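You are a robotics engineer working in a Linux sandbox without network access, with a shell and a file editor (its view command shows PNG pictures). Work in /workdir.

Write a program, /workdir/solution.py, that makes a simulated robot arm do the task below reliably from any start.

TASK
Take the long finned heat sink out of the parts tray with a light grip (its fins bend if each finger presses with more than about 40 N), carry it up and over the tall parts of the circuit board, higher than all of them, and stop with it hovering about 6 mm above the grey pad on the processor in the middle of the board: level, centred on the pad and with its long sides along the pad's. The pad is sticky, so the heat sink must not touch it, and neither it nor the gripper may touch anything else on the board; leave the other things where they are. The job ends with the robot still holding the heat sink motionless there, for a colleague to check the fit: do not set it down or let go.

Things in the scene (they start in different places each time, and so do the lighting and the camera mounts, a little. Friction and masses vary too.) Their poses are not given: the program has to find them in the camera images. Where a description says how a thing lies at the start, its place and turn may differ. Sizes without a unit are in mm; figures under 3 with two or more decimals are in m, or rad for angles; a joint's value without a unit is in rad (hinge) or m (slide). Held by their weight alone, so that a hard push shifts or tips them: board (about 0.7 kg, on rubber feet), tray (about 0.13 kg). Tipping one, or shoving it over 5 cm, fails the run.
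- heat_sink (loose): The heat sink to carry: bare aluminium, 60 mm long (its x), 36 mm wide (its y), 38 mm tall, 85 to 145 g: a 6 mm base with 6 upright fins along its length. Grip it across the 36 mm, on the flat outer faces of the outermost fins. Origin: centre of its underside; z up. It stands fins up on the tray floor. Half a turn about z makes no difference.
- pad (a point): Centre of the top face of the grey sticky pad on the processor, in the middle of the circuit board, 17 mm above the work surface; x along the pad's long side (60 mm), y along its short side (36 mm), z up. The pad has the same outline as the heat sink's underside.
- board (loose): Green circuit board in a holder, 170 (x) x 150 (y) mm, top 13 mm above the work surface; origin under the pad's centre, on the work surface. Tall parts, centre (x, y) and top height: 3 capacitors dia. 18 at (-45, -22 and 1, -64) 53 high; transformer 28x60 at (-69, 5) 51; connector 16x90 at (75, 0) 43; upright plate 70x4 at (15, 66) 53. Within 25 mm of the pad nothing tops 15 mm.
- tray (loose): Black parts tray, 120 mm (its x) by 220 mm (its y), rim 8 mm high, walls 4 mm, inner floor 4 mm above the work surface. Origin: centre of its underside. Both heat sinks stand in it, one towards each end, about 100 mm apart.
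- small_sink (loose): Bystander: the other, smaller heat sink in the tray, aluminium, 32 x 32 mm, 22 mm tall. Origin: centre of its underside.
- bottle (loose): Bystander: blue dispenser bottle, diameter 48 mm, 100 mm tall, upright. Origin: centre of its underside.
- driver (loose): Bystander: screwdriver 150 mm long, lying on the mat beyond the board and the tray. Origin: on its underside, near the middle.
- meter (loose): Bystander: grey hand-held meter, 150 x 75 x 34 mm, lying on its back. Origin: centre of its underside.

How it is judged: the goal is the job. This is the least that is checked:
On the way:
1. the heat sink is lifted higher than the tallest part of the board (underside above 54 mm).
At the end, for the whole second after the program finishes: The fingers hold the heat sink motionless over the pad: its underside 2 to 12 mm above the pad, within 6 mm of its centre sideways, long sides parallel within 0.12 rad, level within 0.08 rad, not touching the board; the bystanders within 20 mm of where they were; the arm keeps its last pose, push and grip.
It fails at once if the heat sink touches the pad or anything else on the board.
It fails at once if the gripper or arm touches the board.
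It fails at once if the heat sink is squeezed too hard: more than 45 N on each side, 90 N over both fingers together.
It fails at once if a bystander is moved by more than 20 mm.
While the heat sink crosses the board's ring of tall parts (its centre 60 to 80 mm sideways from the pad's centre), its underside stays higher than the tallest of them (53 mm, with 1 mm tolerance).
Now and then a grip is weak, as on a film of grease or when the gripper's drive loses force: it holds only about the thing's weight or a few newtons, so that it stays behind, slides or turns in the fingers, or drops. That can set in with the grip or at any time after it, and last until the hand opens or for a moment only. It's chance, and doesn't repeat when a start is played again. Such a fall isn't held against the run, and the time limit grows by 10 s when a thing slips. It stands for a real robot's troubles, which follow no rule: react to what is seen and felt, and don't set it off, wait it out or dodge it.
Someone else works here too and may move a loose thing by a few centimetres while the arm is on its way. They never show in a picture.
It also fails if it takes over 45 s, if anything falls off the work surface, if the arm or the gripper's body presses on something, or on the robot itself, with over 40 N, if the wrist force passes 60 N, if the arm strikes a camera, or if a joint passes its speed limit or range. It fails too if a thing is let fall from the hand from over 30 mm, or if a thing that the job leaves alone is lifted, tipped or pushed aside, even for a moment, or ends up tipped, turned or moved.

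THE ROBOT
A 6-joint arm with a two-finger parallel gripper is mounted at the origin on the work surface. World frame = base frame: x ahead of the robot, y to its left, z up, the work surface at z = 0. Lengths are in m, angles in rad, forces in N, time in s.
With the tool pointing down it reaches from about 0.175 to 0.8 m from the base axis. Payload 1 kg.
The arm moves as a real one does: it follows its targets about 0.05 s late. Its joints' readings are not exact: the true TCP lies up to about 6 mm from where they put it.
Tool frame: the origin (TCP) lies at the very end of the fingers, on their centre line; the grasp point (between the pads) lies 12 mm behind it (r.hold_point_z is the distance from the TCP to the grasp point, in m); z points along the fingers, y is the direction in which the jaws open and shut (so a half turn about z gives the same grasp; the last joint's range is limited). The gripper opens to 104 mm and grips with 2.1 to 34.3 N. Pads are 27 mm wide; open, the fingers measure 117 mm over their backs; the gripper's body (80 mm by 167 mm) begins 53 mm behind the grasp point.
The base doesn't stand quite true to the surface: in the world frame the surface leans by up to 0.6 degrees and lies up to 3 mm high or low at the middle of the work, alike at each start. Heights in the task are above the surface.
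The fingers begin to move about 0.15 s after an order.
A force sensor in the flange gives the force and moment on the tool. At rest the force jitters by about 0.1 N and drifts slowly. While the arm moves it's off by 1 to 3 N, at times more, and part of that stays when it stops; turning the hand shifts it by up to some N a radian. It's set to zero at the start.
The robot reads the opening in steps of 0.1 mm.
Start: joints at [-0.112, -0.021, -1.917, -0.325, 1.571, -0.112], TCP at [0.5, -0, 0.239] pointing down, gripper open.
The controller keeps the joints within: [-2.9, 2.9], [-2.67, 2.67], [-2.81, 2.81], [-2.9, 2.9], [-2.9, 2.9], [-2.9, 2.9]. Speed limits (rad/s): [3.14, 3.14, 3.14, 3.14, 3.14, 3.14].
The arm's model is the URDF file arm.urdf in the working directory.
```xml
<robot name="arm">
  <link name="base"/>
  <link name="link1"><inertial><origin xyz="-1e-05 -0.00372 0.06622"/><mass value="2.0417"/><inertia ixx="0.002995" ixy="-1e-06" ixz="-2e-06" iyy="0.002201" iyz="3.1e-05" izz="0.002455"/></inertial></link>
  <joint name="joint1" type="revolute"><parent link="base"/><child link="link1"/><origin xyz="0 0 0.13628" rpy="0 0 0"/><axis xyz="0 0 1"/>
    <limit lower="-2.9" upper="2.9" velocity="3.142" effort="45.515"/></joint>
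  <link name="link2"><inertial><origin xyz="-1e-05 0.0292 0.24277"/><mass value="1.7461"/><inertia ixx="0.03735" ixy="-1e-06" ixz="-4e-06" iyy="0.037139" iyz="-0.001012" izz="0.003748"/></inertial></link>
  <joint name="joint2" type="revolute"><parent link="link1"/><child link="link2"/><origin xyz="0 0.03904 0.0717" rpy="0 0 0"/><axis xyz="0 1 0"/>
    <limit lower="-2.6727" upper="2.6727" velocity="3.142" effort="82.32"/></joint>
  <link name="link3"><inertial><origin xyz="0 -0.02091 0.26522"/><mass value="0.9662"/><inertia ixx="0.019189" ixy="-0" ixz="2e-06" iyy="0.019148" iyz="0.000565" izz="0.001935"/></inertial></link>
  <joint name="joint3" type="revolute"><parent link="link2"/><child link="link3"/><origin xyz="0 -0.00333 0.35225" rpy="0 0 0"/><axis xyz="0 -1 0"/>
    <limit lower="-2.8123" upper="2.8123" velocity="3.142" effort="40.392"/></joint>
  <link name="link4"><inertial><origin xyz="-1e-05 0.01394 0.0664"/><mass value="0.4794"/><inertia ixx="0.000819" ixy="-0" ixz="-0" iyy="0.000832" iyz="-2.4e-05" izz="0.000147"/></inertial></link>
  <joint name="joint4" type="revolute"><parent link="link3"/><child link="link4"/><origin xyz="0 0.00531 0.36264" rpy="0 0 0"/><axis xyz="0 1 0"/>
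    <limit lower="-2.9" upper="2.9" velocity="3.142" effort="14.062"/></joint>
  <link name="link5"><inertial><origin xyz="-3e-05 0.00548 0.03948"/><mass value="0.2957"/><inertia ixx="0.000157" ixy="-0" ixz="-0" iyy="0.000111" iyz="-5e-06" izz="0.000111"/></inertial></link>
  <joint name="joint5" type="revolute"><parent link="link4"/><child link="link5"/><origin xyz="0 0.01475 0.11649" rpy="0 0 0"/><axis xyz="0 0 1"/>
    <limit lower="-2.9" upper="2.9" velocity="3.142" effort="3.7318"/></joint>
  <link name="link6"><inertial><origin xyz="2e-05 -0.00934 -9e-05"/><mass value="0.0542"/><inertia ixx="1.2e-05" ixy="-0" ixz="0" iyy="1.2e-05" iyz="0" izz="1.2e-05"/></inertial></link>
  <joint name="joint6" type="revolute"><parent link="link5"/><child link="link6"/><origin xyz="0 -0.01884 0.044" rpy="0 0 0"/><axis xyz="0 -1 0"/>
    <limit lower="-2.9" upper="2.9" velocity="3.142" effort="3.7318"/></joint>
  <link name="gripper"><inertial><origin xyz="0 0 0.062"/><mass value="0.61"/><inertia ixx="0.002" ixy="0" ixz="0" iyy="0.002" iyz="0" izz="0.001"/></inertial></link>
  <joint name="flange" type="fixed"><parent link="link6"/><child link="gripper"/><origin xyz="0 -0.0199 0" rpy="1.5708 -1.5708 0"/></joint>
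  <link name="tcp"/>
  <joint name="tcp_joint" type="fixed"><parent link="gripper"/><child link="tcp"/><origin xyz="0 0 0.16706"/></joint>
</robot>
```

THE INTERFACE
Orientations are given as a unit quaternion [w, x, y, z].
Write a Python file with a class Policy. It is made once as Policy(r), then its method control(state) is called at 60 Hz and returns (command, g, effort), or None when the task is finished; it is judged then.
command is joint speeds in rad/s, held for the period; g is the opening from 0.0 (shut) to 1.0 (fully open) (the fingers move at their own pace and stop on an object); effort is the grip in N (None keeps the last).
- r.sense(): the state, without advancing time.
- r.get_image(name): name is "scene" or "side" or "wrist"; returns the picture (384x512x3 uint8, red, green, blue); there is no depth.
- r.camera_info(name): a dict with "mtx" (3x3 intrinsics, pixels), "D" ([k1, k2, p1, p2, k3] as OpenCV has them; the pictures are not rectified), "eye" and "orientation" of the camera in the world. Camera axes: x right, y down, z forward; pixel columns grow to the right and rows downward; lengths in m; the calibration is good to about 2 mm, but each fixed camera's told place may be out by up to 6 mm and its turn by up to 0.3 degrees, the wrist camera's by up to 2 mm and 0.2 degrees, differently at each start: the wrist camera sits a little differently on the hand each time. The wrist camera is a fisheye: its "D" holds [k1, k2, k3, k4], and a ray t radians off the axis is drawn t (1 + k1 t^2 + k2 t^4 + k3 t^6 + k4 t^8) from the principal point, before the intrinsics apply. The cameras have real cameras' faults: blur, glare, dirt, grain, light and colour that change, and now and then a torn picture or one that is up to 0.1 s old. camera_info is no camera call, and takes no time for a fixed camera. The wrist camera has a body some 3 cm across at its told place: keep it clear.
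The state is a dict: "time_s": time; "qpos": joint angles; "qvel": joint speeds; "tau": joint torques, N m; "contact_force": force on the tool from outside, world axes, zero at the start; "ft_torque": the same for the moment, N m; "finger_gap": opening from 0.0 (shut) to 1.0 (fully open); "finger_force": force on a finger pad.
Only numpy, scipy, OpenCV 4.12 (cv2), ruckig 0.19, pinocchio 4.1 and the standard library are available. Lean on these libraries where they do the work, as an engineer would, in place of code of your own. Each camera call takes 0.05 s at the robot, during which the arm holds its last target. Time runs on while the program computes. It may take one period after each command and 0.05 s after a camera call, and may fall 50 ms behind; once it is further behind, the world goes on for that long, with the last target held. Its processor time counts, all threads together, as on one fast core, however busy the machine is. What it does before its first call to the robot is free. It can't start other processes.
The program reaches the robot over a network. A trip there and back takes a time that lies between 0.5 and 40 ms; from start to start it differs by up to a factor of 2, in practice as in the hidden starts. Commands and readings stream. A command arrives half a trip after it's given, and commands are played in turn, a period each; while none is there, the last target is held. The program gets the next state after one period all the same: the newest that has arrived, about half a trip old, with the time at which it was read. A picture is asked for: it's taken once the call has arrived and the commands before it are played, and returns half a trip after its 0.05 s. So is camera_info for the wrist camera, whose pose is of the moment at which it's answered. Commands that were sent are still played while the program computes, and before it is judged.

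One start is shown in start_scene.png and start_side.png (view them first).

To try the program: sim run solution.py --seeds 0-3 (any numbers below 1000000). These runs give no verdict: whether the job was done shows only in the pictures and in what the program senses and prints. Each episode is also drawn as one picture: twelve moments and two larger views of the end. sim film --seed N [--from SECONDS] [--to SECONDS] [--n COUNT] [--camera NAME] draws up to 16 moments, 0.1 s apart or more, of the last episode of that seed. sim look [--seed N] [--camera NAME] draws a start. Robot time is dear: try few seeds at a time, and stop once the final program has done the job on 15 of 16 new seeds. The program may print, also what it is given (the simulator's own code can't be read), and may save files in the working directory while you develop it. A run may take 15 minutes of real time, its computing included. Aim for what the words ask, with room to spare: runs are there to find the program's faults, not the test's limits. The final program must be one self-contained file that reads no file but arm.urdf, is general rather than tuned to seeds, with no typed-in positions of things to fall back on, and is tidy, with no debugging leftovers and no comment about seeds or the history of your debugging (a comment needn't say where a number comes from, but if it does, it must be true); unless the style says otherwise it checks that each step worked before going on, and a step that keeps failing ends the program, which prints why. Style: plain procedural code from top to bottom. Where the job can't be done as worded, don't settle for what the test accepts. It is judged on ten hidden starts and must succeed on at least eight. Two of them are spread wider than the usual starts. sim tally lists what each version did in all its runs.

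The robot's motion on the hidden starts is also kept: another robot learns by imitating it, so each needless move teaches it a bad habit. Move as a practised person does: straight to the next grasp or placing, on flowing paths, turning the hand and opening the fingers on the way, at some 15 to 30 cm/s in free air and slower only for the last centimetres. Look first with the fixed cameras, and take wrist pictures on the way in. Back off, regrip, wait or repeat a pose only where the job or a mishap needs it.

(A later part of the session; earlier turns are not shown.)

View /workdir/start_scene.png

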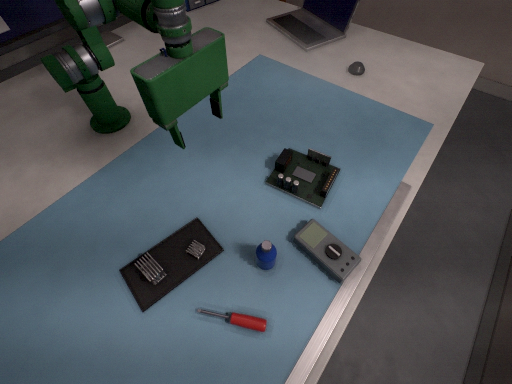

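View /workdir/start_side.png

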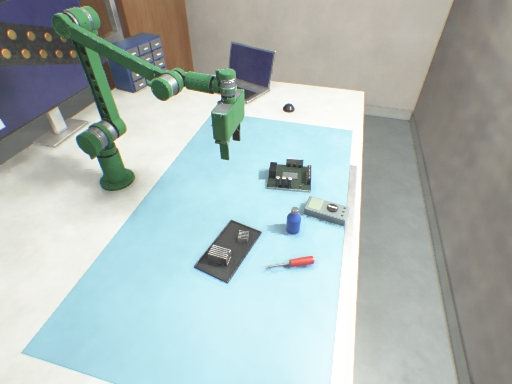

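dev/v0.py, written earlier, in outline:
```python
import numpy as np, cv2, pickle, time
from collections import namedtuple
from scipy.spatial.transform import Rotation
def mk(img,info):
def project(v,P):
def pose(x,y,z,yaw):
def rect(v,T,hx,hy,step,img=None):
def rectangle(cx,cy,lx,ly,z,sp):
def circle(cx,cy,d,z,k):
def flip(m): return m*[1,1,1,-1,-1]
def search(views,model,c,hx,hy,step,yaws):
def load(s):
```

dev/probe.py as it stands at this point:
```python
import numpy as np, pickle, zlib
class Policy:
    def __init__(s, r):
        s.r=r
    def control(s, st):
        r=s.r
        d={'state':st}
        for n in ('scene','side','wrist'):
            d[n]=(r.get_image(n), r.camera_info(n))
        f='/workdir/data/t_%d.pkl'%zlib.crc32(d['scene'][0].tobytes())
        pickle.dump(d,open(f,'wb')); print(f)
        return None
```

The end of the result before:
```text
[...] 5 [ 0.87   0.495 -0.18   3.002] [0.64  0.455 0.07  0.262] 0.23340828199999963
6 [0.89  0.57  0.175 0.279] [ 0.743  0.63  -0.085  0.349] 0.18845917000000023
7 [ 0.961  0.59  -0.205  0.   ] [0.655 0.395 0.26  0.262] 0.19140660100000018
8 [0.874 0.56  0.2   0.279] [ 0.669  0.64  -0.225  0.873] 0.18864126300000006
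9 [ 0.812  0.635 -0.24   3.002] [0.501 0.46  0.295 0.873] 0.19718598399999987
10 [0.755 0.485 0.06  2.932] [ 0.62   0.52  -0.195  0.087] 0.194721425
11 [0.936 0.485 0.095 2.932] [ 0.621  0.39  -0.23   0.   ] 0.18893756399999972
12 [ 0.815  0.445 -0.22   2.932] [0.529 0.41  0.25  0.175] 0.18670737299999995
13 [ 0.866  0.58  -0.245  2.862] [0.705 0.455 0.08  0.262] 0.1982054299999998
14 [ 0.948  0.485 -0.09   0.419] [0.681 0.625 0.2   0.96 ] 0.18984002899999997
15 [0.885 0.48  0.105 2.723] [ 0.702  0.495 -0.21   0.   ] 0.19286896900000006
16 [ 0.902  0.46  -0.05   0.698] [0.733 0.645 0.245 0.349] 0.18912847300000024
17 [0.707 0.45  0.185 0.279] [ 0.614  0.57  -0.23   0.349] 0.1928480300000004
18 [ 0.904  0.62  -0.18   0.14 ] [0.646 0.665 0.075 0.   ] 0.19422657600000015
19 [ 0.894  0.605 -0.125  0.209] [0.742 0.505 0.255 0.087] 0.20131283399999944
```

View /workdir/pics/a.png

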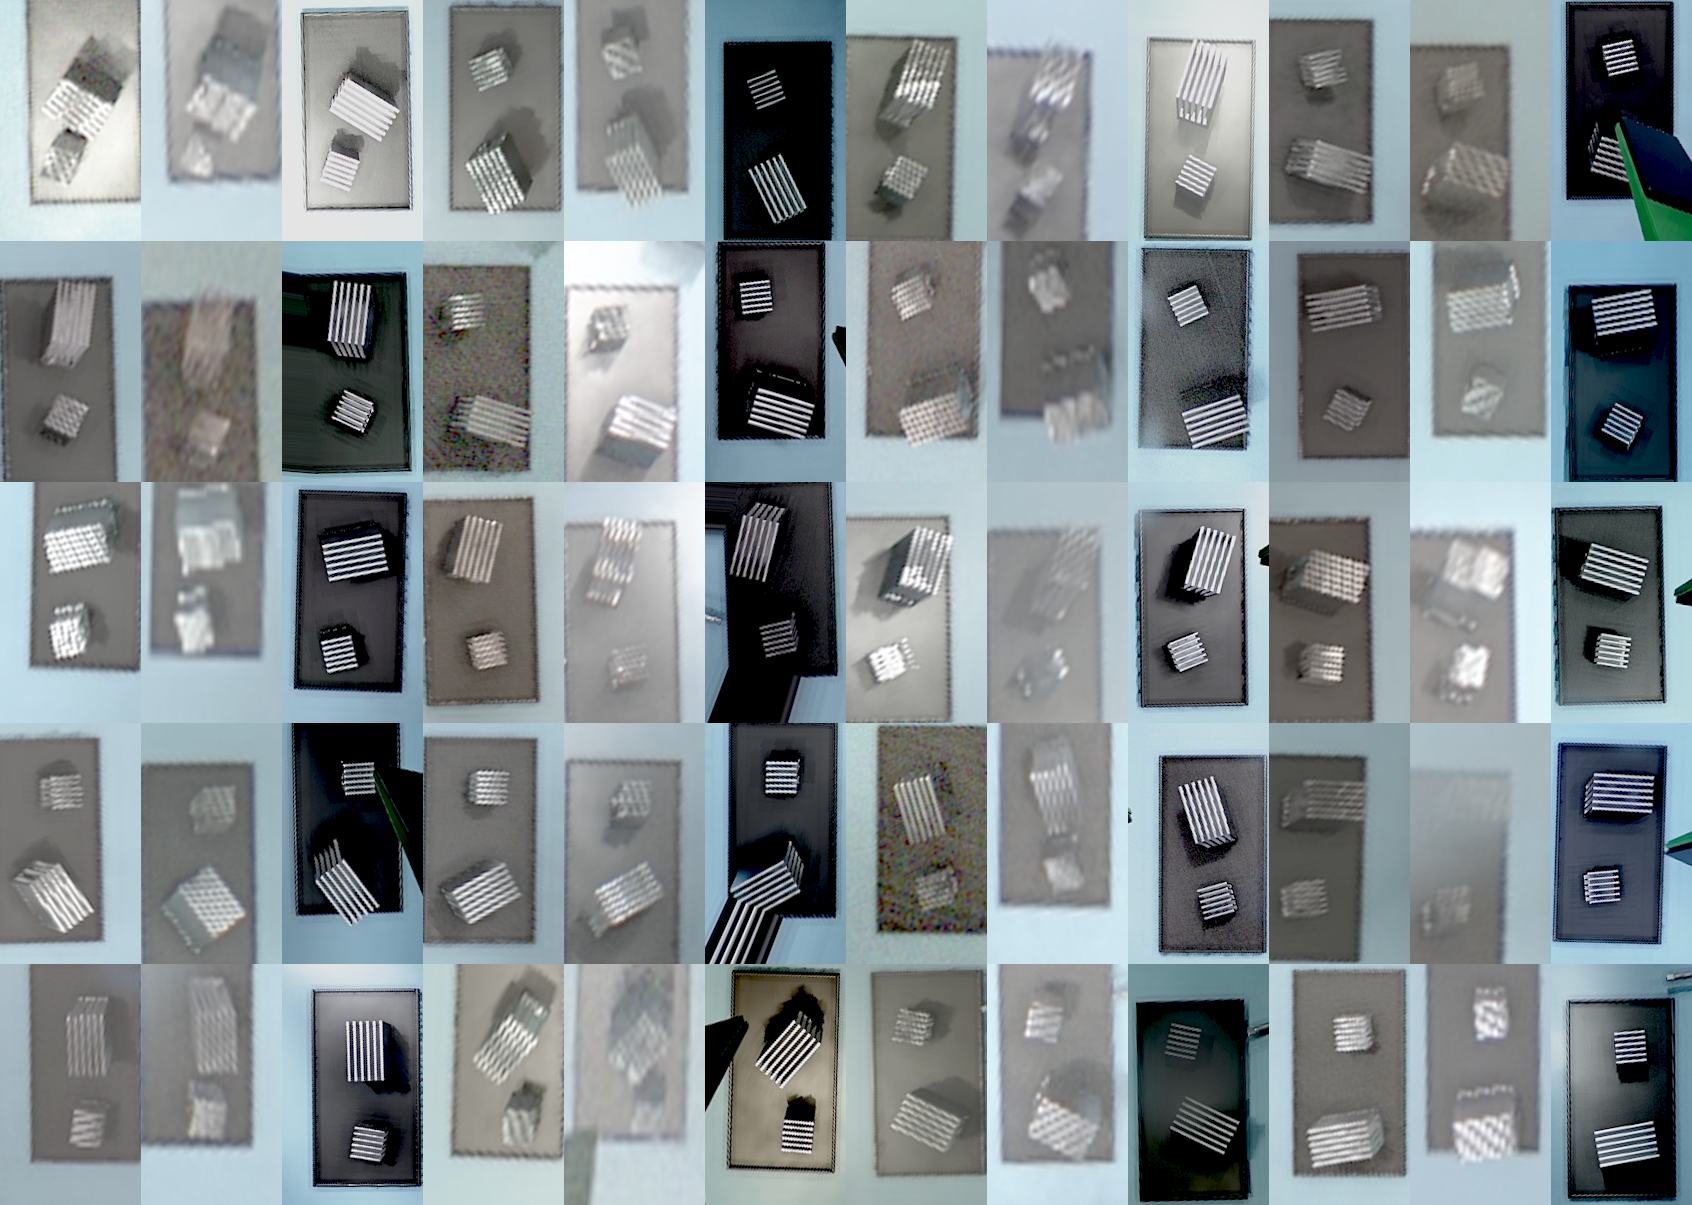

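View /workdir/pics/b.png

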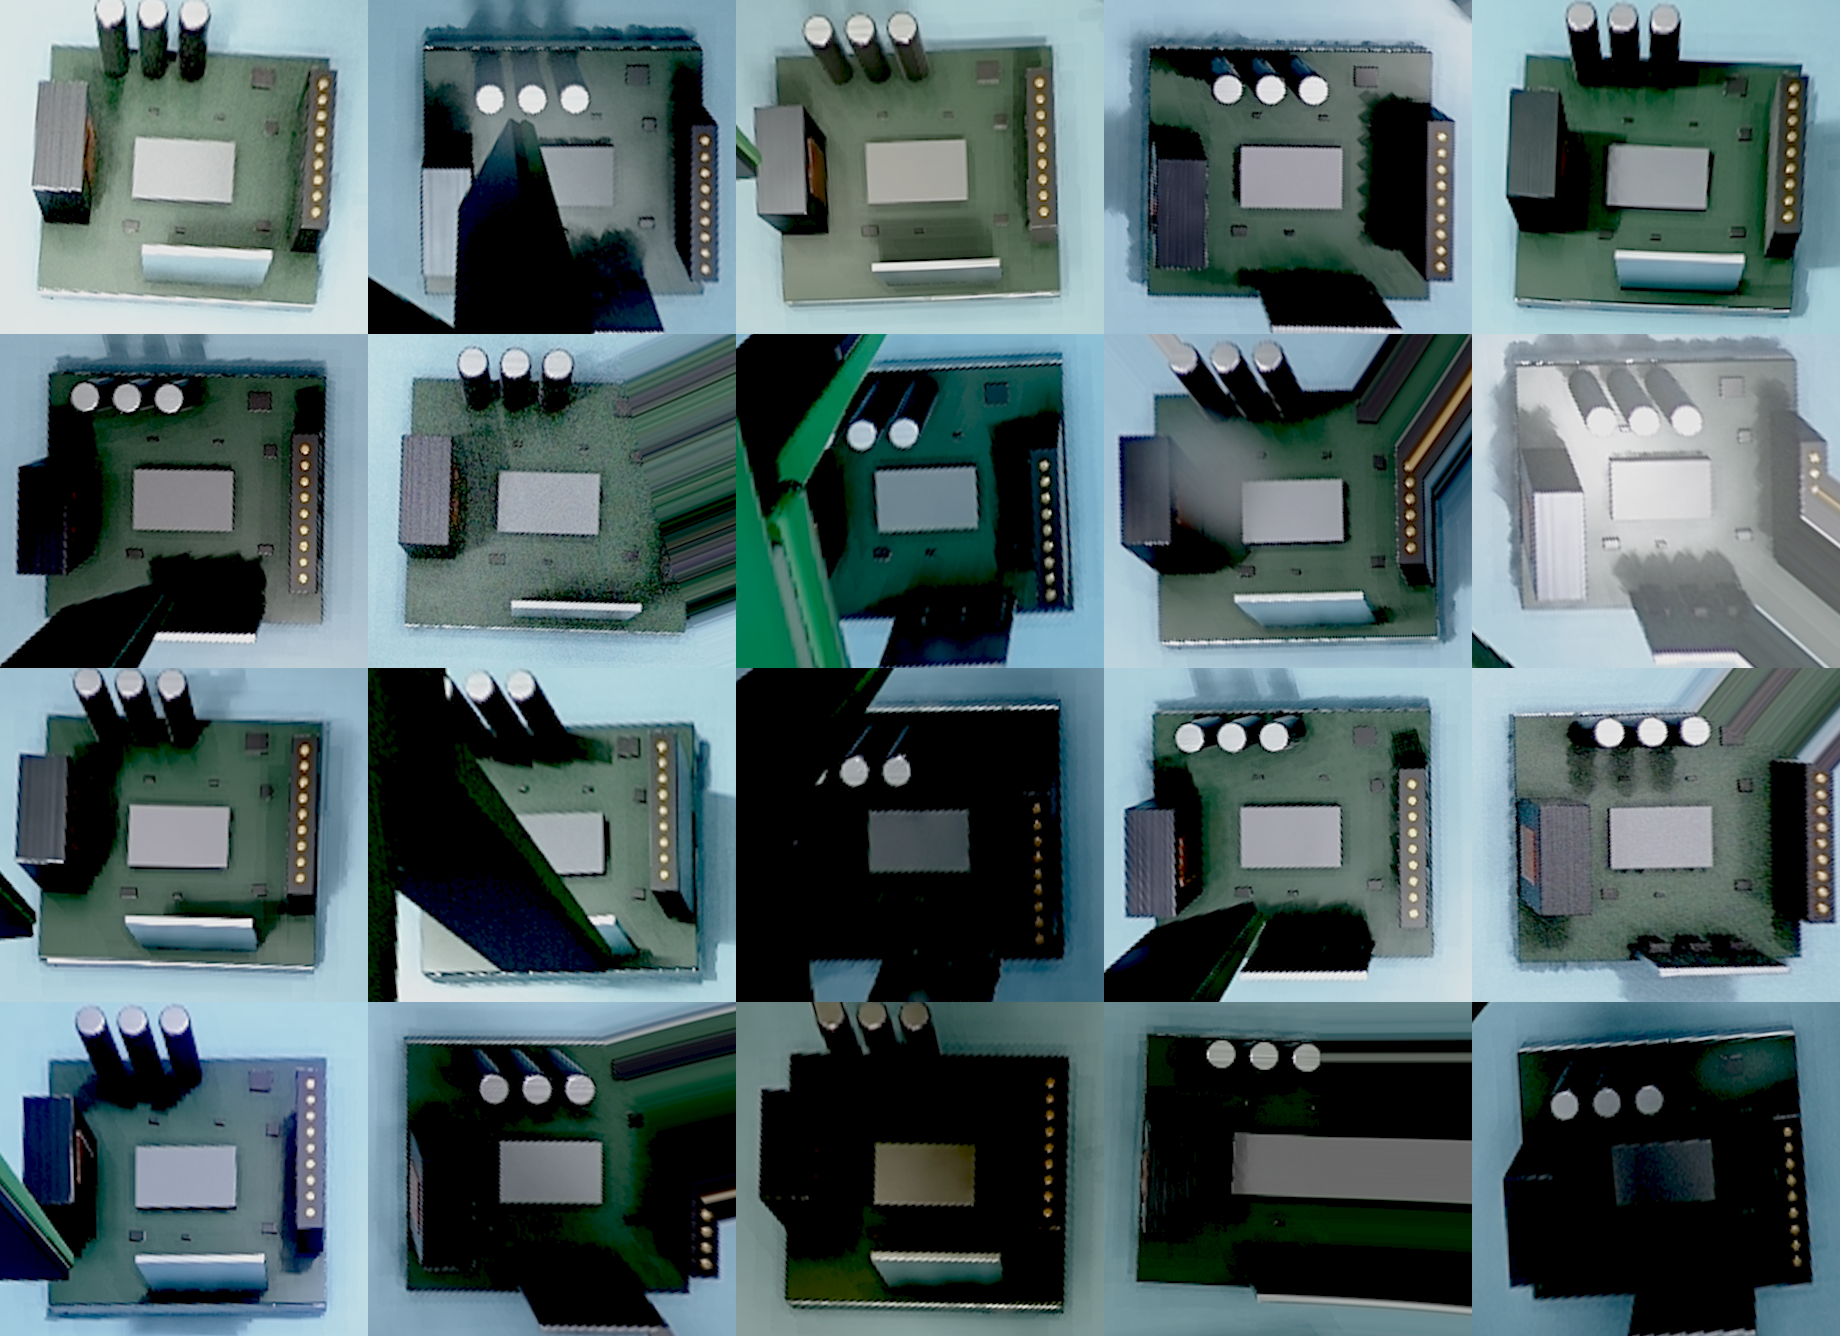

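```bash
cd /workdir; cat > dev/v1.py <<'E'
from v0 import *
res=pickle.load(open('data/coarse.pkl','rb'))
t=2.4
FINS=np.vstack([flip(rectangle(0,y,60,t,42,8)) for y in np.linspace(-18+t/2,18-t/2,6)])*MM
OUT=flip(rectangle(0,0,60,36,42,5))*MM
for s in range(20):
    V=load(s); a,b=res[s]; t0=time.process_time()
    o=[search([v],FINS,a[1:3],.09,.1,.001,np.radians(np.arange(0,180,3))) for v in (V[2],V[0],V[1])]
    o.append(search(V,OUT,a[1:3],.09,.1,.004,np.radians(np.arange(0,180,6))))
    X,Y=np.meshgrid(np.arange(.2,.9,.005),np.arange(-.45,.45,.005)); S=[]
    for v in V[:2]:
        f=cv2.GaussianBlur(v.rgb.astype('f'),(0,0),1); bl=np.clip((f[...,2]-f[...,1])/(f[...,2]+f[...,1]+20),0,1); bl=cv2.GaussianBlur(bl,(0,0),3)
        S.append(np.mean([cv2.remap(bl,project(v,np.stack([X,Y,X*0+z],-1)).astype('f'),None,1) for z in (.02,.04,.06)],0))
    S=np.sqrt(S[0]*S[1]); k=S.argmax(); p=np.array([X.flat[k],Y.flat[k]]); S2=S[np.hypot(X-p[0],Y-p[1])>.06].max()
    print(s,*[np.round(x,3) for x in o],'bottle',p.round(3),S.max().round(2),S2.round(2),np.linalg.norm(p-o[0][1:3]).round(3),np.linalg.norm(p-b[1:3]).round(3))
E
python3 dev/v1.py
```

```text
0 [0.758 0.578 0.126 0.628] [0.434 0.573 0.125 0.576] [0.151 0.576 0.123 0.628] [0.696 0.577 0.123 0.733] bottle [ 0.79  -0.105] 0.22 0.04 0.314 0.248
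1 [ 0.968  0.583 -0.046  1.466] [ 0.786  0.585 -0.053  1.466] [ 0.382  0.585 -0.056  1.466] [ 0.565  0.585 -0.05   1.466] bottle [ 0.72  -0.065] 0.23 0.06 0.138 0.38
2 [0.8   0.642 0.25  1.518] [0.701 0.64  0.252 1.518] [0.205 0.646 0.251 1.518] [0.423 0.642 0.249 1.676] bottle [ 0.76  -0.025] 0.25 0.04 0.299 0.268
3 [ 0.496  0.418 -0.178  3.089] [ 0.464  0.419 -0.184  3.089] [ 0.286  0.422 -0.187  3.089] [ 0.561  0.423 -0.184  0.105] bottle [ 0.79  -0.035] 0.21 0.06 0.399 0.332
4 [0.938 0.652 0.198 1.623] [0.369 0.645 0.198 1.623] [0.144 0.653 0.154 1.676] [0.642 0.649 0.194 1.676] bottle [ 0.79  -0.105] 0.22 0.05 0.333 0.251
5 [ 0.959  0.482 -0.231  0.157] [ 0.7    0.481 -0.238  0.157] [ 0.374  0.478 -0.237  0.157] [ 0.573  0.479 -0.236  0.105] bottle [ 0.74 -0.01] 0.26 0.04 0.34 0.296
6 [0.903 0.571 0.237 3.089] [0.555 0.569 0.236 3.089] [0.079 0.597 0.102 2.88 ] [0.428 0.57  0.231 0.105] bottle [0.77  0.025] 0.22 0.06 0.291 0.178
7 [ 0.932  0.593 -0.254  2.985] [ 0.776  0.59  -0.258  2.932] [ 0.423  0.589 -0.258  2.985] [ 0.8    0.59  -0.257  3.037] bottle [ 0.795 -0.025] 0.23 0.07 0.305 0.491
8 [0.944 0.574 0.157 0.105] [0.651 0.581 0.149 0.105] [0.14  0.574 0.146 0.052] [0.669 0.576 0.152 0.209] bottle [ 0.755 -0.065] 0.24 0.07 0.286 0.197
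9 [ 0.941  0.664 -0.19   1.676] [ 0.838  0.658 -0.189  1.676] [ 0.498  0.658 -0.19   1.623] [ 0.621  0.659 -0.188  1.676] bottle [ 0.74  -0.075] 0.18 0.03 0.138 0.464
10 [0.923 0.482 0.105 1.623] [0.681 0.484 0.103 1.623] [0.124 0.477 0.105 1.623] [0.517 0.481 0.104 1.676] bottle [ 0.74 -0.08] 0.18 0.04 0.317 0.248
11 [0.936 0.498 0.126 0.105] [0.643 0.495 0.12  0.052] [0.137 0.497 0.127 0.105] [0.848 0.497 0.123 0.105] bottle [0.755 0.01 ] 0.26 0.06 0.282 0.437
12 [ 0.94   0.44  -0.27   0.733] [ 0.8    0.442 -0.276  0.733] [ 0.468  0.431 -0.278  0.733] [ 0.681  0.437 -0.276  0.733] bottle [ 0.74  -0.055] 0.23 0.07 0.369 0.449
13 [ 0.862  0.576 -0.293  2.356] [ 0.919  0.573 -0.295  2.356] [ 0.637  0.571 -0.294  2.356] [ 0.768  0.576 -0.293  2.409] bottle [ 0.755 -0.025] 0.21 0.06 0.322 0.318
14 [ 0.92   0.504 -0.119  1.676] [ 0.733  0.502 -0.121  1.728] [ 0.36   0.503 -0.13   1.676] [ 0.65   0.505 -0.122  1.676] bottle [0.77 0.01] 0.23 0.02 0.296 0.239
15 [0.98  0.499 0.152 2.775] [0.403 0.501 0.143 2.775] [0.055 0.391 0.038 2.88 ] [0.341 0.504 0.145 2.723] bottle [ 0.735 -0.055] 0.26 0.06 0.314 0.286
16 [ 0.964  0.491 -0.068  2.251] [ 0.579  0.497 -0.07   2.251] [ 0.313  0.492 -0.08   2.251] [ 0.461  0.492 -0.074  2.304] bottle [ 0.735 -0.06 ] 0.25 0.08 0.244 0.318
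17 [0.969 0.47  0.16  2.566] [0.729 0.471 0.155 2.566] [0.118 0.466 0.154 2.199] [0.439 0.47  0.157 2.618] bottle [ 0.735 -0.1  ] 0.19 0.02 0.371 0.21
18 [ 0.925  0.62  -0.139  0.576] [ 0.761  0.623 -0.141  0.576] [ 0.296  0.619 -0.134  0.628] [ 0.742  0.62  -0.14   0.524] bottle [ 0.805 -0.045] 0.25 0.02 0.208 0.184
19 [ 0.909  0.597 -0.066  0.052] [ 0.847  0.593 -0.067  0.052] [ 0.237  0.598 -0.071  0.052] [ 0.751  0.597 -0.065  0.105] bottle [ 0.755 -0.03 ] 0.25 0.07 0.162 0.379
```

```bash
cd /workdir; python3 - <<'E'
import pinocchio as pin,numpy as np,pickle,sys
sys.path.insert(0,'dev'); from v0 import *
np.set_printoptions(precision=4,suppress=True)
m=pin.buildModelFromUrdf('arm.urdf');d=m.createData();f=m.getFrameId('tcp')
q=pickle.load(open('data/start_0.pkl','rb'))['state']['qpos']
pin.framesForwardKinematics(m,d,q);T=d.oMf[f].homogeneous;print(T);print(np.linalg.inv(T)@load(0)[2].pose)
q[5]+=.3;pin.framesForwardKinematics(m,d,q);print(d.oMf[f].homogeneous)
res=pickle.load(open('data/coarse.pkl','rb'))
ims=[]
for s in (2,10,13,15):
    b=res[s][1];v=load(s)[2]
    b=search([v],BOARD[52:],b[1:3],.01,.01,.0005,b[3]+np.radians(np.arange(-4,4,.4)))
    ims.append(gam(rect(v,pose(b[1],b[2],.043,b[3])@pose(.075,0,0,0),.015,.05,.000125)))
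for s,p in ((19,(.597,-.066,.042,.052)),(16,(.491,-.068,.042,2.251))):
    ims.append(gam(rect(load(s)[2],pose(*p)@pose(0,0,0,np.pi/2),.025,.05,.000125)))
cv2.imwrite('pics/a.png',np.hstack(ims))
E
```

View /workdir/pics/a.png

```text
[[ 1.      0.0002 -0.0063  0.499 ]
 [ 0.0002 -1.      0.0023  0.0005]
 [-0.0063 -0.0023 -1.      0.237 ]
 [ 0.      0.      0.      1.    ]]
[[ 0.0003 -0.9671 -0.2542  0.0671]
 [ 1.      0.0004 -0.0004 -0.0097]
 [ 0.0005 -0.2542  0.9671 -0.1472]
 [ 0.      0.      0.      1.    ]]
[[ 0.9554 -0.2954 -0.0063  0.499 ]
 [-0.2953 -0.9554  0.0023  0.0005]
 [-0.0067 -0.0004 -1.      0.237 ]
 [ 0.      0.      0.      1.    ]]
```

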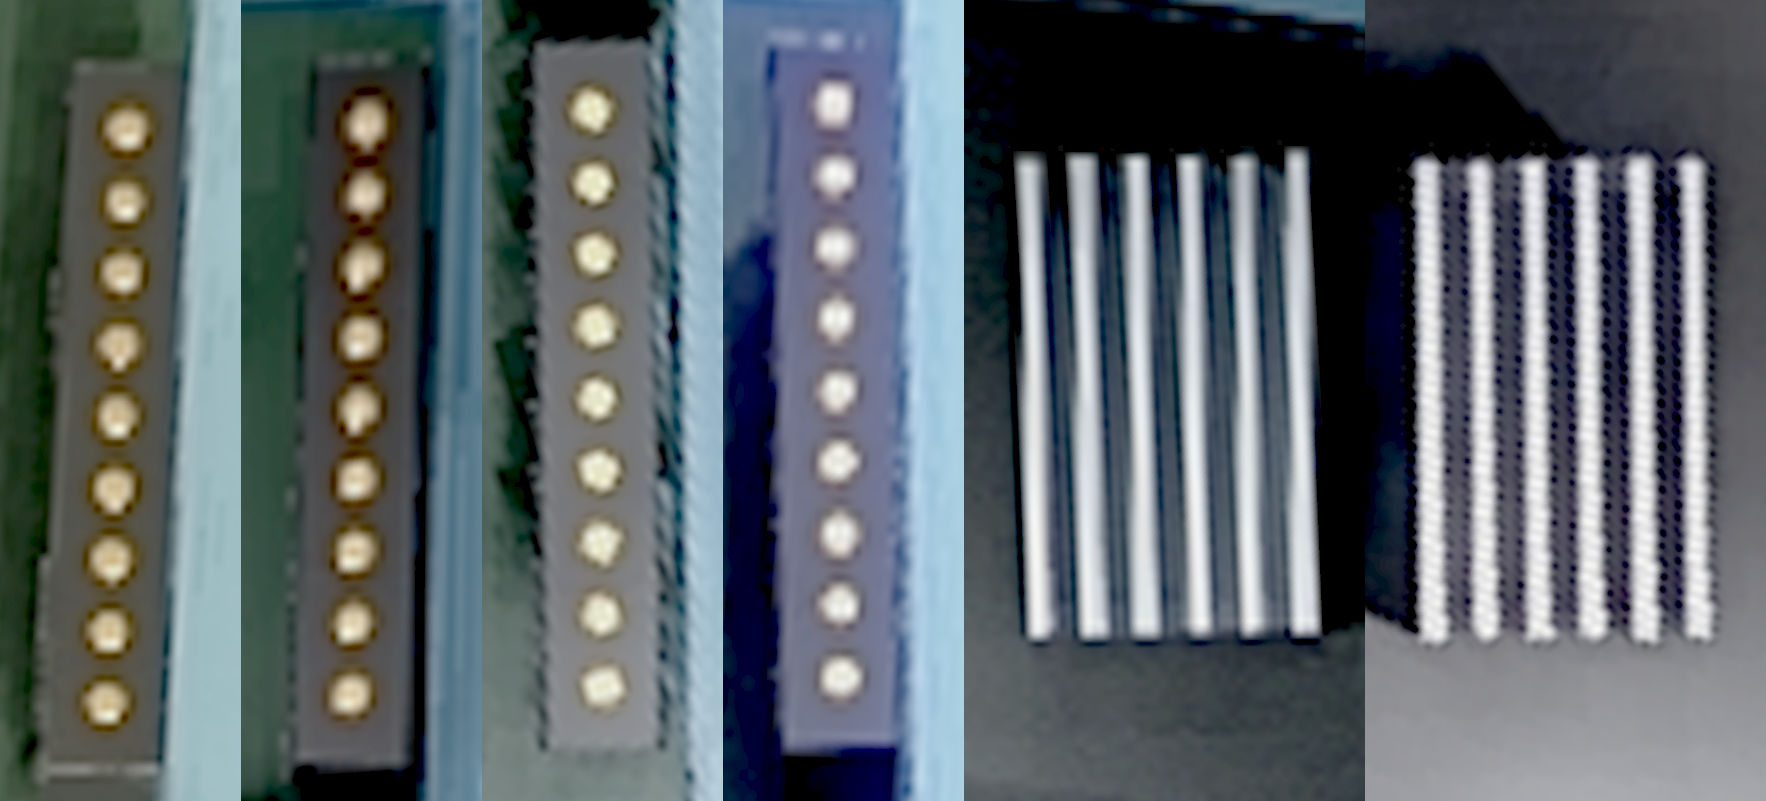

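```bash
cd /workdir; cat > solution.py <<'E'
"""Take the long heat sink out of the tray and hold it 6 mm above the processor's pad.

Things are found by matching models of their edges with the pictures. The final pose comes
from wrist pictures that show both the held heat sink and the board, so that the errors of
the arm and of the camera mount cancel.

A pose is [x, y, z, yaw, pitch, roll]. The hand's frame lies at the TCP, with z up along the
fingers, y across the jaws and x towards the wrist camera. Steps that take time are
generators, which yield one command per control period.
"""
from types import SimpleNamespace

import cv2
import numpy as np
import pinocchio as pin
import ruckig
from scipy.optimize import least_squares
from scipy.spatial.transform import Rotation

cv2.setNumThreads(1)

DT = 1 / 60
FULL_GAP = 0.104
OPEN_GAP = 0.060            # clears the heat sink without reaching its neighbour
GRIP_FORCE = 20.0
FAST, SLOW = 0.28, 0.09     # m/s in free air and on the last centimetres
TURN_RATE = 1.4
MAX_JOINT_SPEED = 2.6
BUMP_FORCE = 8.0
TRIES = 4

SINK_LENGTH, SINK_WIDTH, SINK_HEIGHT = 0.060, 0.036, 0.038
TRAY_FLOOR = 0.004
PAD_HEIGHT = 0.017
HOVER = 0.006
GRIP_HEIGHT = 0.016         # fingertips above the heat sink's underside, when gripping
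LOOK_HEIGHT = 0.075         # the same, for the last look before gripping
CARRY_HEIGHT = 0.082        # the underside above the work surface
BOTTLE_CLEARANCE = 0.10

ROBOT = pin.buildModelFromUrdf("arm.urdf")
ROBOT_DATA = ROBOT.createData()
TCP = ROBOT.getFrameId("tcp")
TCP_TO_HAND = np.diag([1.0, -1.0, -1.0, 1.0])


class Failure(Exception):
    """A step that could not be made to work."""


# ---------------------------------------------------------------- poses

def pose(x=0.0, y=0.0, z=0.0, yaw=0.0, pitch=0.0, roll=0.0):
    return np.array([x, y, z, yaw, pitch, roll])


def matrix(p):
    return pin.SE3(pin.rpy.rpyToMatrix(p[5], p[4], p[3]), np.array(p[:3])).homogeneous


def pose_of(m):
    return np.r_[m[:3, 3], pin.rpy.matrixToRpy(m[:3, :3].copy())[::-1]]


def compose(a, b):
    return pose_of(matrix(a) @ matrix(b))


def inverse(p):
    return pose_of(np.linalg.inv(matrix(p)))


def transform(p, points):
    m = matrix(p)
    return points @ m[:3, :3].T + m[:3, 3]


def wrap(angle, period=2 * np.pi):
    return (angle + period / 2) % period - period / 2


def near(a, b, distance, angle):
    return np.linalg.norm(a[:3] - b[:3]) < distance and np.abs(wrap(a[3:] - b[3:])).max() < angle


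# ---------------------------------------------------------------- edge models
# A model's rows are points on level edges: [x, y, z, nx, ny], where n points to the brighter
# side. The builders take mm and outline a bright face.

def rectangle(x, y, z, length, width, spacing):
    rows = []
    for nx, ny, side, across in ((1, 0, width, length), (-1, 0, width, length),
                                 (0, 1, length, width), (0, -1, length, width)):
        count = max(1, round(side / spacing))
        for t in ((np.arange(count) + 0.5) / count - 0.5) * side:
            rows.append([x - nx * across / 2 + ny * t, y - ny * across / 2 + nx * t, z, nx, ny])
    return np.array(rows) * [1e-3, 1e-3, 1e-3, 1, 1]


def circle(x, y, z, diameter, count):
    a = np.arange(count) * 2 * np.pi / count
    n = np.c_[np.cos(a), np.sin(a)]
    return np.c_[([x, y] - n * diameter / 2) * 1e-3, np.full(count, z * 1e-3), n]


def dark(model):
    return model * [1, 1, 1, -1, -1]


def fin_tops(spacing):
    return np.vstack([rectangle(0, y, 38, 60, 2.5, spacing) for y in np.linspace(-16.75, 16.75, 6)])


def capacitor_lids(count):
    return np.vstack([circle(x, -64, 53, 16, count) for x in (-45, -22, 1)])


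def box(xs, ys, zs):
    return np.array([[x, y, z] for x in xs for y in ys for z in zs]) * 1e-3


TRAY_OUTLINE = dark(rectangle(0, 0, 6, 120, 220, 12))
BOARD_OUTLINE = np.vstack([dark(rectangle(0, 0, 13, 170, 150, 12)),
                           rectangle(0, 0, 17, 60, 36, 9), capacitor_lids(8)])
BOARD_PARTS = np.vstack([rectangle(0, 0, 17, 60, 36, 3), capacitor_lids(16),
                         rectangle(15, 66, 53, 70, 4, 4),
                         *[circle(75, y, 43, 4.4, 6) for y in range(-36, 37, 9)]])
SINK_OUTLINE = fin_tops(10)
SINK_FINS = fin_tops(3)
SINK_BOX = box((-31, 31), (-19, 19), (0, 38))


# ---------------------------------------------------------------- vision

def make_view(rgb, info, camera):
    """A picture with its calibration. The square root of brightness brings out dark parts."""
    grey = np.sqrt(cv2.cvtColor(rgb.astype(np.float32), cv2.COLOR_RGB2GRAY) + 4)
    return SimpleNamespace(rgb=rgb, grey=grey, clear=np.ones_like(grey), camera=matrix(camera),
                           mtx=np.asarray(info["mtx"]), dist=np.asarray(info["D"]))


def camera_pose(info):
    turn = Rotation.from_quat(info["orientation"], scalar_first=True)
    return np.r_[info["eye"], turn.as_euler("ZYX")]


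def project(view, points):
    """The pixels of world points."""
    x, y, z = np.moveaxis((points - view.camera[:3, 3]) @ view.camera[:3, :3], -1, 0)
    z = np.maximum(z, 1e-3)
    if len(view.dist) == 4:
        radius = np.hypot(x, y) + 1e-9
        t = np.arctan2(radius, z)
        scale = t * np.polyval([*view.dist[::-1], 1], t * t) / radius
        u, v = x * scale, y * scale
    else:
        k1, k2, p1, p2, k3 = view.dist
        x, y = x / z, y / z
        r2 = np.minimum(x * x + y * y, 2)
        scale = 1 + r2 * (k1 + r2 * (k2 + r2 * k3))
        u = x * scale + 2 * p1 * x * y + p2 * (r2 + 2 * x * x)
        v = y * scale + 2 * p2 * x * y + p1 * (r2 + 2 * y * y)
    return np.stack([u * view.mtx[0, 0] + view.mtx[0, 2], v * view.mtx[1, 1] + view.mtx[1, 2]], -1)


def sample(image, pixels):
    return cv2.remap(image, pixels.astype(np.float32), None, cv2.INTER_LINEAR)


def hide(view, corners):
    """Mark the part of a picture that a convex body covers."""
    cv2.fillConvexPoly(view.clear, cv2.convexHull(project(view, corners).astype(np.int32)), 0)


def level_grid(centre, cells, step, z):
    x, y = np.meshgrid(*[c + step * np.arange(-n, n + 1) for c, n in zip(centre, cells)])
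    return np.stack([x, y, np.full_like(x, z)], -1)


def edge_maps(views, grid):
    """How clearly the views show an edge at the grid's points, for each of 16 directions."""
    total = 0
    for view in views:
        pixels = project(view, grid)
        flat = cv2.GaussianBlur(sample(view.grey, pixels), (5, 5), 0.8)
        slope = np.stack([cv2.Sobel(flat, -1, 1, 0), cv2.Sobel(flat, -1, 0, 1)]) / 8
        clear = cv2.erode(sample(view.clear, pixels), np.ones((5, 5)))
        total = total + clear * slope / np.sqrt((slope ** 2).sum(0) + 0.4 ** 2) / len(views)
    angles = np.arange(16, dtype=np.float32) * np.pi / 8
    return [total[0] * np.cos(a) + total[1] * np.sin(a) for a in angles]


def search(views, model, centre, reach, step, yaws):
    """The level pose within reach of centre that fits the views best, and its score (0 to 1)."""
    nx, ny = cells = (np.broadcast_to(reach, 2) / step).astype(int)
    margin = int(np.hypot(model[:, 0], model[:, 1]).max() / step) + 1
    maps = {z: edge_maps(views, level_grid(centre, cells + margin, step, centre[2] + z))
            for z in np.unique(model[:, 2])}
    best = (-np.inf,)
    for yaw in yaws:
        shifts = np.rint(transform(pose(yaw=yaw), model[:, :3]) / step).astype(int) + margin
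        directions = np.rint((np.arctan2(model[:, 4], model[:, 3]) + yaw) * 8 / np.pi).astype(int)
        votes = np.zeros((2 * ny + 1, 2 * nx + 1), np.float32)
        for (i, j, _), k, z in zip(shifts.tolist(), directions % 16, model[:, 2]):
            votes += maps[z][k][j:j + 2 * ny + 1, i:i + 2 * nx + 1]
        _, most, _, (i, j) = cv2.minMaxLoc(votes)
        best = max(best, (most / len(model), (i - nx) * step, (j - ny) * step, yaw))
    score, dx, dy, yaw = best
    return pose(centre[0] + dx, centre[1] + dy, centre[2], yaw), score


def match_edges(view, model, p, reach):
    """Look for each model edge within reach pixels of where pose p puts it.

    Returns the matched model points, their pixels, the edges' normals in the picture and the
    number of model points in clear view.
    """
    points = model[:, :3]
    tangents = np.c_[-model[:, 4], model[:, 3], np.zeros(len(model))]
    pixels = project(view, transform(p, points))
    along = project(view, transform(p, points + 1e-4 * tangents)) - pixels
    normals = along[:, ::-1] * [-1, 1] / np.linalg.norm(along, axis=1, keepdims=True)
    offsets = np.arange(-reach - 1, reach + 1.01, 0.25)
    lines = pixels[:, None] + offsets[:, None] * normals[:, None]
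    visible = sample(view.clear, lines).min(1) > 0.99
    profile = cv2.GaussianBlur(sample(view.grey, lines), (13, 1), 2.5, borderType=cv2.BORDER_REPLICATE)
    slope = np.gradient(profile, 0.25, axis=1)
    peak = (slope * np.exp(-0.5 * (offsets / (2 * reach)) ** 2)).argmax(1)
    found = visible & (slope[np.arange(len(peak)), peak] > 0.25) & (np.abs(offsets[peak]) < reach)
    return points[found], lines[found, peak[found]], normals[found], visible.sum()


def refine(view, model, guess, slack):
    """Fit a pose to the edges in a wrist picture; slack is how far guess may be off, per axis.

    Returns None unless most of the edges in view agree with the result.
    """
    p = guess
    for reach in (5, 3, 2):
        points, pixels, normals, visible = match_edges(view, model, p, reach)
        if len(points) < 30:
            return None

        def errors(p):
            off = project(view, transform(p, points)) - pixels
            return np.r_[(off * normals).sum(1), (p - guess) / slack]

        fit = least_squares(errors, p, x_scale=[1, 1, 1, 20, 20, 20], loss="soft_l1",
                            f_scale=0.2 * reach, ftol=1e-3)
        p = fit.x
    agreeing = (np.abs(fit.fun[:-6]) < 1.0).sum()
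    return p if agreeing > max(30, 0.55 * visible) else None


def find_bottle(views, centre, reach):
    """Where both fixed cameras see a column of deep blue."""
    grid = level_grid(centre, (np.array(reach) / 0.008).astype(int), 0.008, 0.0)
    votes = 1
    for view in views:
        _, green, blue = cv2.split(cv2.blur(view.rgb, (3, 3)).astype(np.float32))
        blueness = cv2.blur(np.maximum(blue - green, 0) / (blue + green + 20), (9, 9))
        votes = votes * sum(sample(blueness, project(view, grid + [0, 0, z])) for z in (0.02, 0.04, 0.06))
    return grid.reshape(-1, 3)[votes.argmax(), :2]


def find_standing_sink(view, guess):
    """The heat sink in a wrist picture: where it is expected, or else anywhere around."""
    for reach, yaws in ((0.015, np.arange(-12, 13, 3)), (0.10, np.arange(-90, 90, 4))):
        rough, score = search([view], SINK_OUTLINE, guess, reach, 0.001, guess[3] + np.radians(yaws))
        if score > 0.7 or (score > 0.5 and reach > 0.05):
            return refine(view, SINK_FINS, rough, pose(0.01, 0.01, 0.01, 0.1, 0.003, 0.003))
    return None


def find_held_sink(view, grip):
    """The pose of the heat sink in the hand, given the pose it last had there."""
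    sink = refine(view, SINK_FINS, compose(view.hand, grip), pose(0.01, 0.01, 0.01, 0.1, 0.2, 0.005))
    return None if sink is None else compose(inverse(view.hand), sink)


def find_board(view, guess):
    """The board in a wrist picture, even if it has been moved by a few centimetres."""
    rough, _ = search([view], BOARD_OUTLINE, guess, 0.06, 0.002, guess[3] + np.radians(np.arange(-24, 25, 2)))
    return refine(view, BOARD_PARTS, rough, pose(0.01, 0.01, 0.01, 0.1, 0.004, 0.004))


# ---------------------------------------------------------------- the arm

def hand_pose(q):
    """Forward kinematics, with the yaw unwrapped as the last joint has it."""
    pin.framesForwardKinematics(ROBOT, ROBOT_DATA, q)
    p = pose_of(ROBOT_DATA.oMf[TCP].homogeneous @ TCP_TO_HAND)
    p[3] = q[0] - q[5] + wrap(p[3] - q[0] + q[5])
    return p


def joints_for(p, q):
    """Inverse kinematics, starting from the nearby joint angles q."""
    goal = pin.SE3(matrix(p) @ TCP_TO_HAND)
    for _ in range(3):
        pin.framesForwardKinematics(ROBOT, ROBOT_DATA, q)
        error = pin.log6(ROBOT_DATA.oMf[TCP].actInv(goal)).vector
        jacobian = pin.computeFrameJacobian(ROBOT, ROBOT_DATA, q, TCP)
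        q = q + np.linalg.solve(jacobian.T @ jacobian + 1e-5 * np.eye(6), jacobian.T @ error)
    return np.clip(q, ROBOT.lowerPositionLimit + 0.05, ROBOT.upperPositionLimit - 0.05)


def hand_now(arm):
    return hand_pose(np.array(arm.state["qpos"]))


def hand_for(sink, grip, yaw):
    """The hand pose that puts the heat sink at a pose, either way round, turning least from yaw."""
    bearing = np.arctan2(sink[1], sink[0])
    options = [compose(compose(sink, pose(yaw=turn)), inverse(grip)) for turn in (0, np.pi)]
    for p in options:
        p[3] = bearing + wrap(p[3] - bearing)
    return min((p for p in options if abs(p[3] - bearing) < 2.6), key=lambda p: abs(p[3] - yaw))


def raised(p, height):
    return p + pose(z=height)


def command(arm, speeds):
    return speeds, arm.gap / FULL_GAP, GRIP_FORCE


def wait(arm, seconds):
    for _ in range(round(seconds / DT)):
        yield command(arm, np.zeros(6))


def timing(change, speed):
    """A jerk-limited progress from 0 to 1 for a change of pose."""
    size = max(np.linalg.norm(change[:3]), np.linalg.norm(change[3:]) * FAST / TURN_RATE, 1e-4)
    request, result = ruckig.InputParameter(1), ruckig.Trajectory(1)
    request.current_position, request.target_position = [0.0], [1.0]
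    request.max_velocity, request.max_acceleration, request.max_jerk = [speed / size], [0.9 / size], [6 / size]
    ruckig.Ruckig(1).calculate(request, result)
    return result


def move(arm, legs, alarm=lambda: False):
    """Follow legs of (pose, speed), each starting before the last has ended, and come to rest.

    Brakes and returns False if alarm() goes off on the way.
    """
    q = np.array(arm.state["qpos"])
    start = previous = hand_pose(q)
    plan, end, duration = [], 0.0, 0.0
    for goal, speed in legs:
        progress = timing(goal - previous, speed)
        begin = end - min(duration / 2, progress.duration / 2, 0.45)
        plan.append((begin, progress, goal - previous))
        previous, duration, end = goal, progress.duration, begin + progress.duration
    t, rate = 0.0, 1.0
    while t < end and rate > 0:
        if rate < 1 or alarm():
            rate -= 0.25
        t += rate * DT
        target = start + sum(change * progress.at_time(max(t - begin, 0.0))[0][0]
                             for begin, progress, change in plan)
        speeds = (joints_for(target, q) - q) / DT
        speeds /= max(1.0, np.abs(speeds).max() / MAX_JOINT_SPEED)
        q = q + speeds * DT
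        yield command(arm, speeds)
    yield from wait(arm, 0.1 if rate == 1 else 0.2)
    return rate == 1


def finger_gap(arm):
    return arm.state["finger_gap"] * FULL_GAP


def holding(arm):
    return abs(finger_gap(arm) - SINK_WIDTH) < 0.003


def bump_alarm(arm):
    rest = np.array(arm.state["contact_force"])
    return lambda: np.linalg.norm(arm.state["contact_force"] - rest) > BUMP_FORCE


def fixed_view(arm, name):
    info = arm.robot.camera_info(name)
    return make_view(arm.robot.get_image(name), info, camera_pose(info))


def wrist_view(arm):
    """A wrist picture from the resting arm, with the gripper masked."""
    rgb = arm.robot.get_image("wrist")
    arm.state = arm.robot.sense()
    hand = hand_now(arm)
    view = make_view(rgb, arm.lens, compose(hand, arm.mount))
    view.hand = hand
    half = 500 * finger_gap(arm)
    for side in (-1, 1):
        tip = box((-15, 15), (side * (half + 1), side * (half + 9)), (-1,))
        root = box((-17, 17), (side * (half + 1), side * (half + 24)), (62,))
        hide(view, transform(hand, np.vstack([tip, root])))
    view.clear[308:] = 0
    return view


# ---------------------------------------------------------------- the job

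def survey(arm):
    """Find the heat sink, the board and the bottle roughly, before the arm sets off."""
    centre, reach = pose(0.5), (0.35, 0.5)      # the table in front of the arm
    for _ in range(TRIES):
        views = scene, side, wrist = fixed_view(arm, "scene"), fixed_view(arm, "side"), wrist_view(arm)
        tray, _ = search(views, TRAY_OUTLINE, centre, reach, 0.006, np.radians(np.arange(0, 180, 5)))
        board, board_score = search(views, BOARD_OUTLINE, centre, reach, 0.005, np.radians(np.arange(0, 360, 5)))
        sink, sink_score = max((search([view], SINK_OUTLINE, raised(tray, TRAY_FLOOR), 0.095, 0.001,
                                       np.radians(np.arange(0, 180, 4))) for view in (scene, wrist)),
                               key=lambda result: result[1])
        if board_score > 0.3 and sink_score > 0.3:
            return sink, board, find_bottle([scene, side], pose(0.55), reach)
        yield from wait(arm, 0.1)
    raise Failure("the cameras do not show the heat sink and the board")


def pick(arm, sink):
    """Grip the standing heat sink. Returns its pose in the hand, or None, and where it stood."""
    grip = pose(z=-GRIP_HEIGHT)
    arm.gap = OPEN_GAP
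    for _ in range(TRIES):
        above = hand_for(sink, pose(z=-LOOK_HEIGHT), hand_now(arm)[3])
        yield from move(arm, [(above, FAST)])
        seen = find_standing_sink(wrist_view(arm), sink)
        if seen is None:
            continue
        expected, sink = sink, pose(*seen[:4])
        if near(sink, expected, 0.015, 0.2):
            break
    else:
        raise Failure("the wrist camera does not show the heat sink standing still")
    at = hand_for(sink, grip, above[3])
    if not (yield from move(arm, [(raised(at, 0.03), FAST), (at, SLOW)], bump_alarm(arm))):
        return None, sink
    arm.gap = 0.0
    for _ in range(round(1.2 / DT)):
        yield from wait(arm, DT)
        if arm.state["finger_force"] > 0.8 * GRIP_FORCE:
            break
    return (find_held_sink(wrist_view(arm), grip) if holding(arm) else None), sink


def job(arm):
    arm.lens = arm.robot.camera_info("wrist")
    arm.mount = compose(inverse(hand_now(arm)), camera_pose(arm.lens))
    sink, board, bottle = yield from survey(arm)
    grip, sink = yield from pick(arm, sink)
    if grip is None:
        grip = pose(z=-GRIP_HEIGHT)
    hand = hand_now(arm)
    over = hand_for(raised(board, CARRY_HEIGHT), grip, hand[3])
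    yield from move(arm, [(raised(hand, CARRY_HEIGHT - TRAY_FLOOR), FAST), (over, FAST)])
    for height in (0.05, PAD_HEIGHT + HOVER + 0.002, PAD_HEIGHT + HOVER + 0.002):
        view = wrist_view(arm)
        grip = find_held_sink(view, grip)
        if grip is None:
            raise Failure("sink")
        hide(view, transform(compose(view.hand, grip), SINK_BOX))
        board = find_board(view, board)
        if board is None:
            raise Failure("board")
        yield from move(arm, [(hand_for(compose(board, pose(z=height)), grip, view.hand[3]), SLOW)])


class Policy:
    def __init__(self, r):
        self.arm = SimpleNamespace(robot=r, state=None, gap=FULL_GAP, lens=None, mount=None)
        self.steps = job(self.arm)

    def control(self, state):
        self.arm.state = state
        try:
            return next(self.steps, None)
        except Failure as failure:
            print("Stopped:", failure)
            return None
E
cat > dev/tail.py <<'E'

# ---- development logging
import pickle as _pk, zlib as _z, time as _t
np.set_printoptions(precision=4,suppress=True,linewidth=200)
_L={'views':[],'states':[],'calls':[]}
_now=[0]
def _wrapv(f):
    def g(*a):
        v=f(*a); _L['views'].append(dict(t=_now[0],rgb=v.rgb,camera=v.camera,mtx=v.mtx,dist=v.dist,hand=getattr(v,'hand',None),state=dict(a[0].state))); v.idx=len(_L['views'])-1; return v
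    return g
wrist_view=_wrapv(wrist_view); fixed_view=_wrapv(fixed_view)
def _wrapf(n):
    f=globals()[n]
    def g(v,*a):
        t=_t.process_time(); o=f(v,*a); print('%.2f'%_now[0],n,v.idx,o,'%dms'%(1e3*(_t.process_time()-t))); _L['calls'].append((n,v.idx,a,o)); return o
    globals()[n]=g
for _n in ('find_standing_sink','find_held_sink','find_board'): _wrapf(_n)
_P=Policy
class Policy(_P):
    def control(s,st):
        _now[0]=st['time_s']; n=len(_L['views'])
        o=_P.control(s,st); _L['states'].append((dict(st),o))
        if not hasattr(s,'f'):
            s.f='/workdir/data/t_%d.pkl'%_z.crc32(_L['views'][0]['rgb'].tobytes()); print(s.f)
        if o is None or len(_L['views'])>n or len(_L['states'])%120==0: _pk.dump(_L,open(s.f,'wb'))
        return o
E
cat > dev/run.sh <<'E'
#!/bin/bash
cd /workdir; cat solution.py dev/tail.py $2 > dev/logged.py
sim run dev/logged.py --seeds $1 > out.txt
python3 - <<'P'
import re,os
t=open('out.txt').read()
for blk in re.split(r'(?m)^(?=seed \d+)',t):
    m=re.search(r'seed (\d+):.*?(/workdir/data/t_\d+.pkl)',blk,re.S)
    if m: os.rename(m[2],'data/run_%s.pkl'%m[1])
print('\n'.join(l for l in t.split('\n') if '.pkl' not in l and 'printed:' not in l))
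P
E
chmod +x dev/run.sh; time dev/run.sh 0-3
```

```text
seed 0: ran (6.77 s, 0.17 s of it while the program computed)
  peaks (forces smoothed over 0.04 s; joint_speed as a share of its limit): {'wrist_N': 2.11, 'joint_speed': 0.21}
    1.78 find_standing_sink 3 [ 0.5766  0.1247  0.0034  0.6126 -0.0001 -0.    ] 13ms
    3.15 find_held_sink 4 None 19ms
    5.37 find_held_sink 5 None 13ms
    Stopped: sink
seed 1: ran (7.64 s, 0.23 s of it while the program computed)
  peaks (forces smoothed over 0.04 s; joint_speed as a share of its limit): {'wrist_N': 2.1, 'joint_speed': 0.47}
    2.06 find_standing_sink 3 [ 0.5833 -0.0468  0.0027  1.4654  0.     -0.0001] 19ms
    3.42 find_held_sink 4 [ 0.0003  0.0004 -0.0162  0.0036 -0.0245 -0.0003] 14ms
    5.41 find_held_sink 5 [ 0.0062  0.0004 -0.0187  0.0173 -0.1646 -0.0012] 19ms
    5.41 find_board 5 [ 0.4059  0.1632 -0.0019  1.0411 -0.0084 -0.0037] 47ms
    6.26 find_held_sink 6 None 11ms
    Stopped: sink
seed 2: ran (9.46 s, 0.23 s of it while the program computed)
  peaks (forces smoothed over 0.04 s; joint_speed as a share of its limit): {'wrist_N': 1.68, 'joint_speed': 0.33}; upsets: ['board was moved 19 mm at 5.2 s']
    2.23 find_standing_sink 3 [0.6418 0.2509 0.0033 1.5316 0.     0.0001] 10ms
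    3.59 find_held_sink 4 [ 0.0012 -0.0011 -0.0159 -0.0107 -0.0124  0.0001] 17ms
    6.09 find_held_sink 5 [ 0.0023 -0.0013 -0.0169 -0.0019 -0.051  -0.0004] 7ms
    6.09 find_board 5 [ 0.5346 -0.152  -0.0017  0.0499 -0.0074  0.0052] 32ms
    6.94 find_held_sink 6 [ 0.0014 -0.0012 -0.0163 -0.0051 -0.0272 -0.0006] 8ms
    6.94 find_board 6 [ 0.5345 -0.1528 -0.0017  0.0537 -0.0127  0.0003] 38ms
    7.66 find_held_sink 7 [ 0.0021 -0.0013 -0.0166 -0.0041 -0.0423 -0.001 ] 9ms
    7.66 find_board 7 [ 0.534  -0.1527 -0.0013  0.0552 -0.009  -0.0006] 30ms
seed 3: ran (9.49 s, 0.33 s of it while the program computed)
  peaks (forces smoothed over 0.04 s; joint_speed as a share of its limit): {'wrist_N': 2.01, 'joint_speed': 0.23}; upsets: ['board was moved 25 mm at 4.6 s']
    1.98 find_standing_sink 3 [ 0.4163 -0.1809  0.0018  3.1006  0.0003 -0.    ] 14ms
    3.34 find_held_sink 4 [ 0.0002 -0.001  -0.0152 -0.0008 -0.0126  0.0002] 18ms
    5.84 find_held_sink 5 [ 0.0013 -0.0013 -0.0169  0.0021 -0.0432 -0.0001] 11ms
    5.84 find_board 5 [ 0.5434  0.2325 -0.0009  0.6188 -0.0033 -0.0005] 45ms
    6.84 find_held_sink 6 [ 0.0016 -0.0012 -0.0159  0.0031 -0.0416 -0.0002] 9ms
    6.84 find_board 6 [ 0.5435  0.2319 -0.0005  0.6183 -0.0105 -0.0007] 31ms
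    7.56 find_held_sink 7 [ 0.0002 -0.0011 -0.015  -0.0016 -0.0059  0.0003] 9ms
    7.56 find_board 7 [ 0.5435  0.2319 -0.0005  0.6214 -0.0137 -0.0088] 30ms
seed 0 drawn, picture: /workdir/pics/film_26_0.png
seed 1 drawn, picture: /workdir/pics/film_26_1.png
seed 2 drawn, picture: /workdir/pics/film_26_2.png
seed 3 drawn, picture: /workdir/pics/film_26_3.png
4 run


real	0m23.015s
user	0m0.064s
sys	0m0.004s
```

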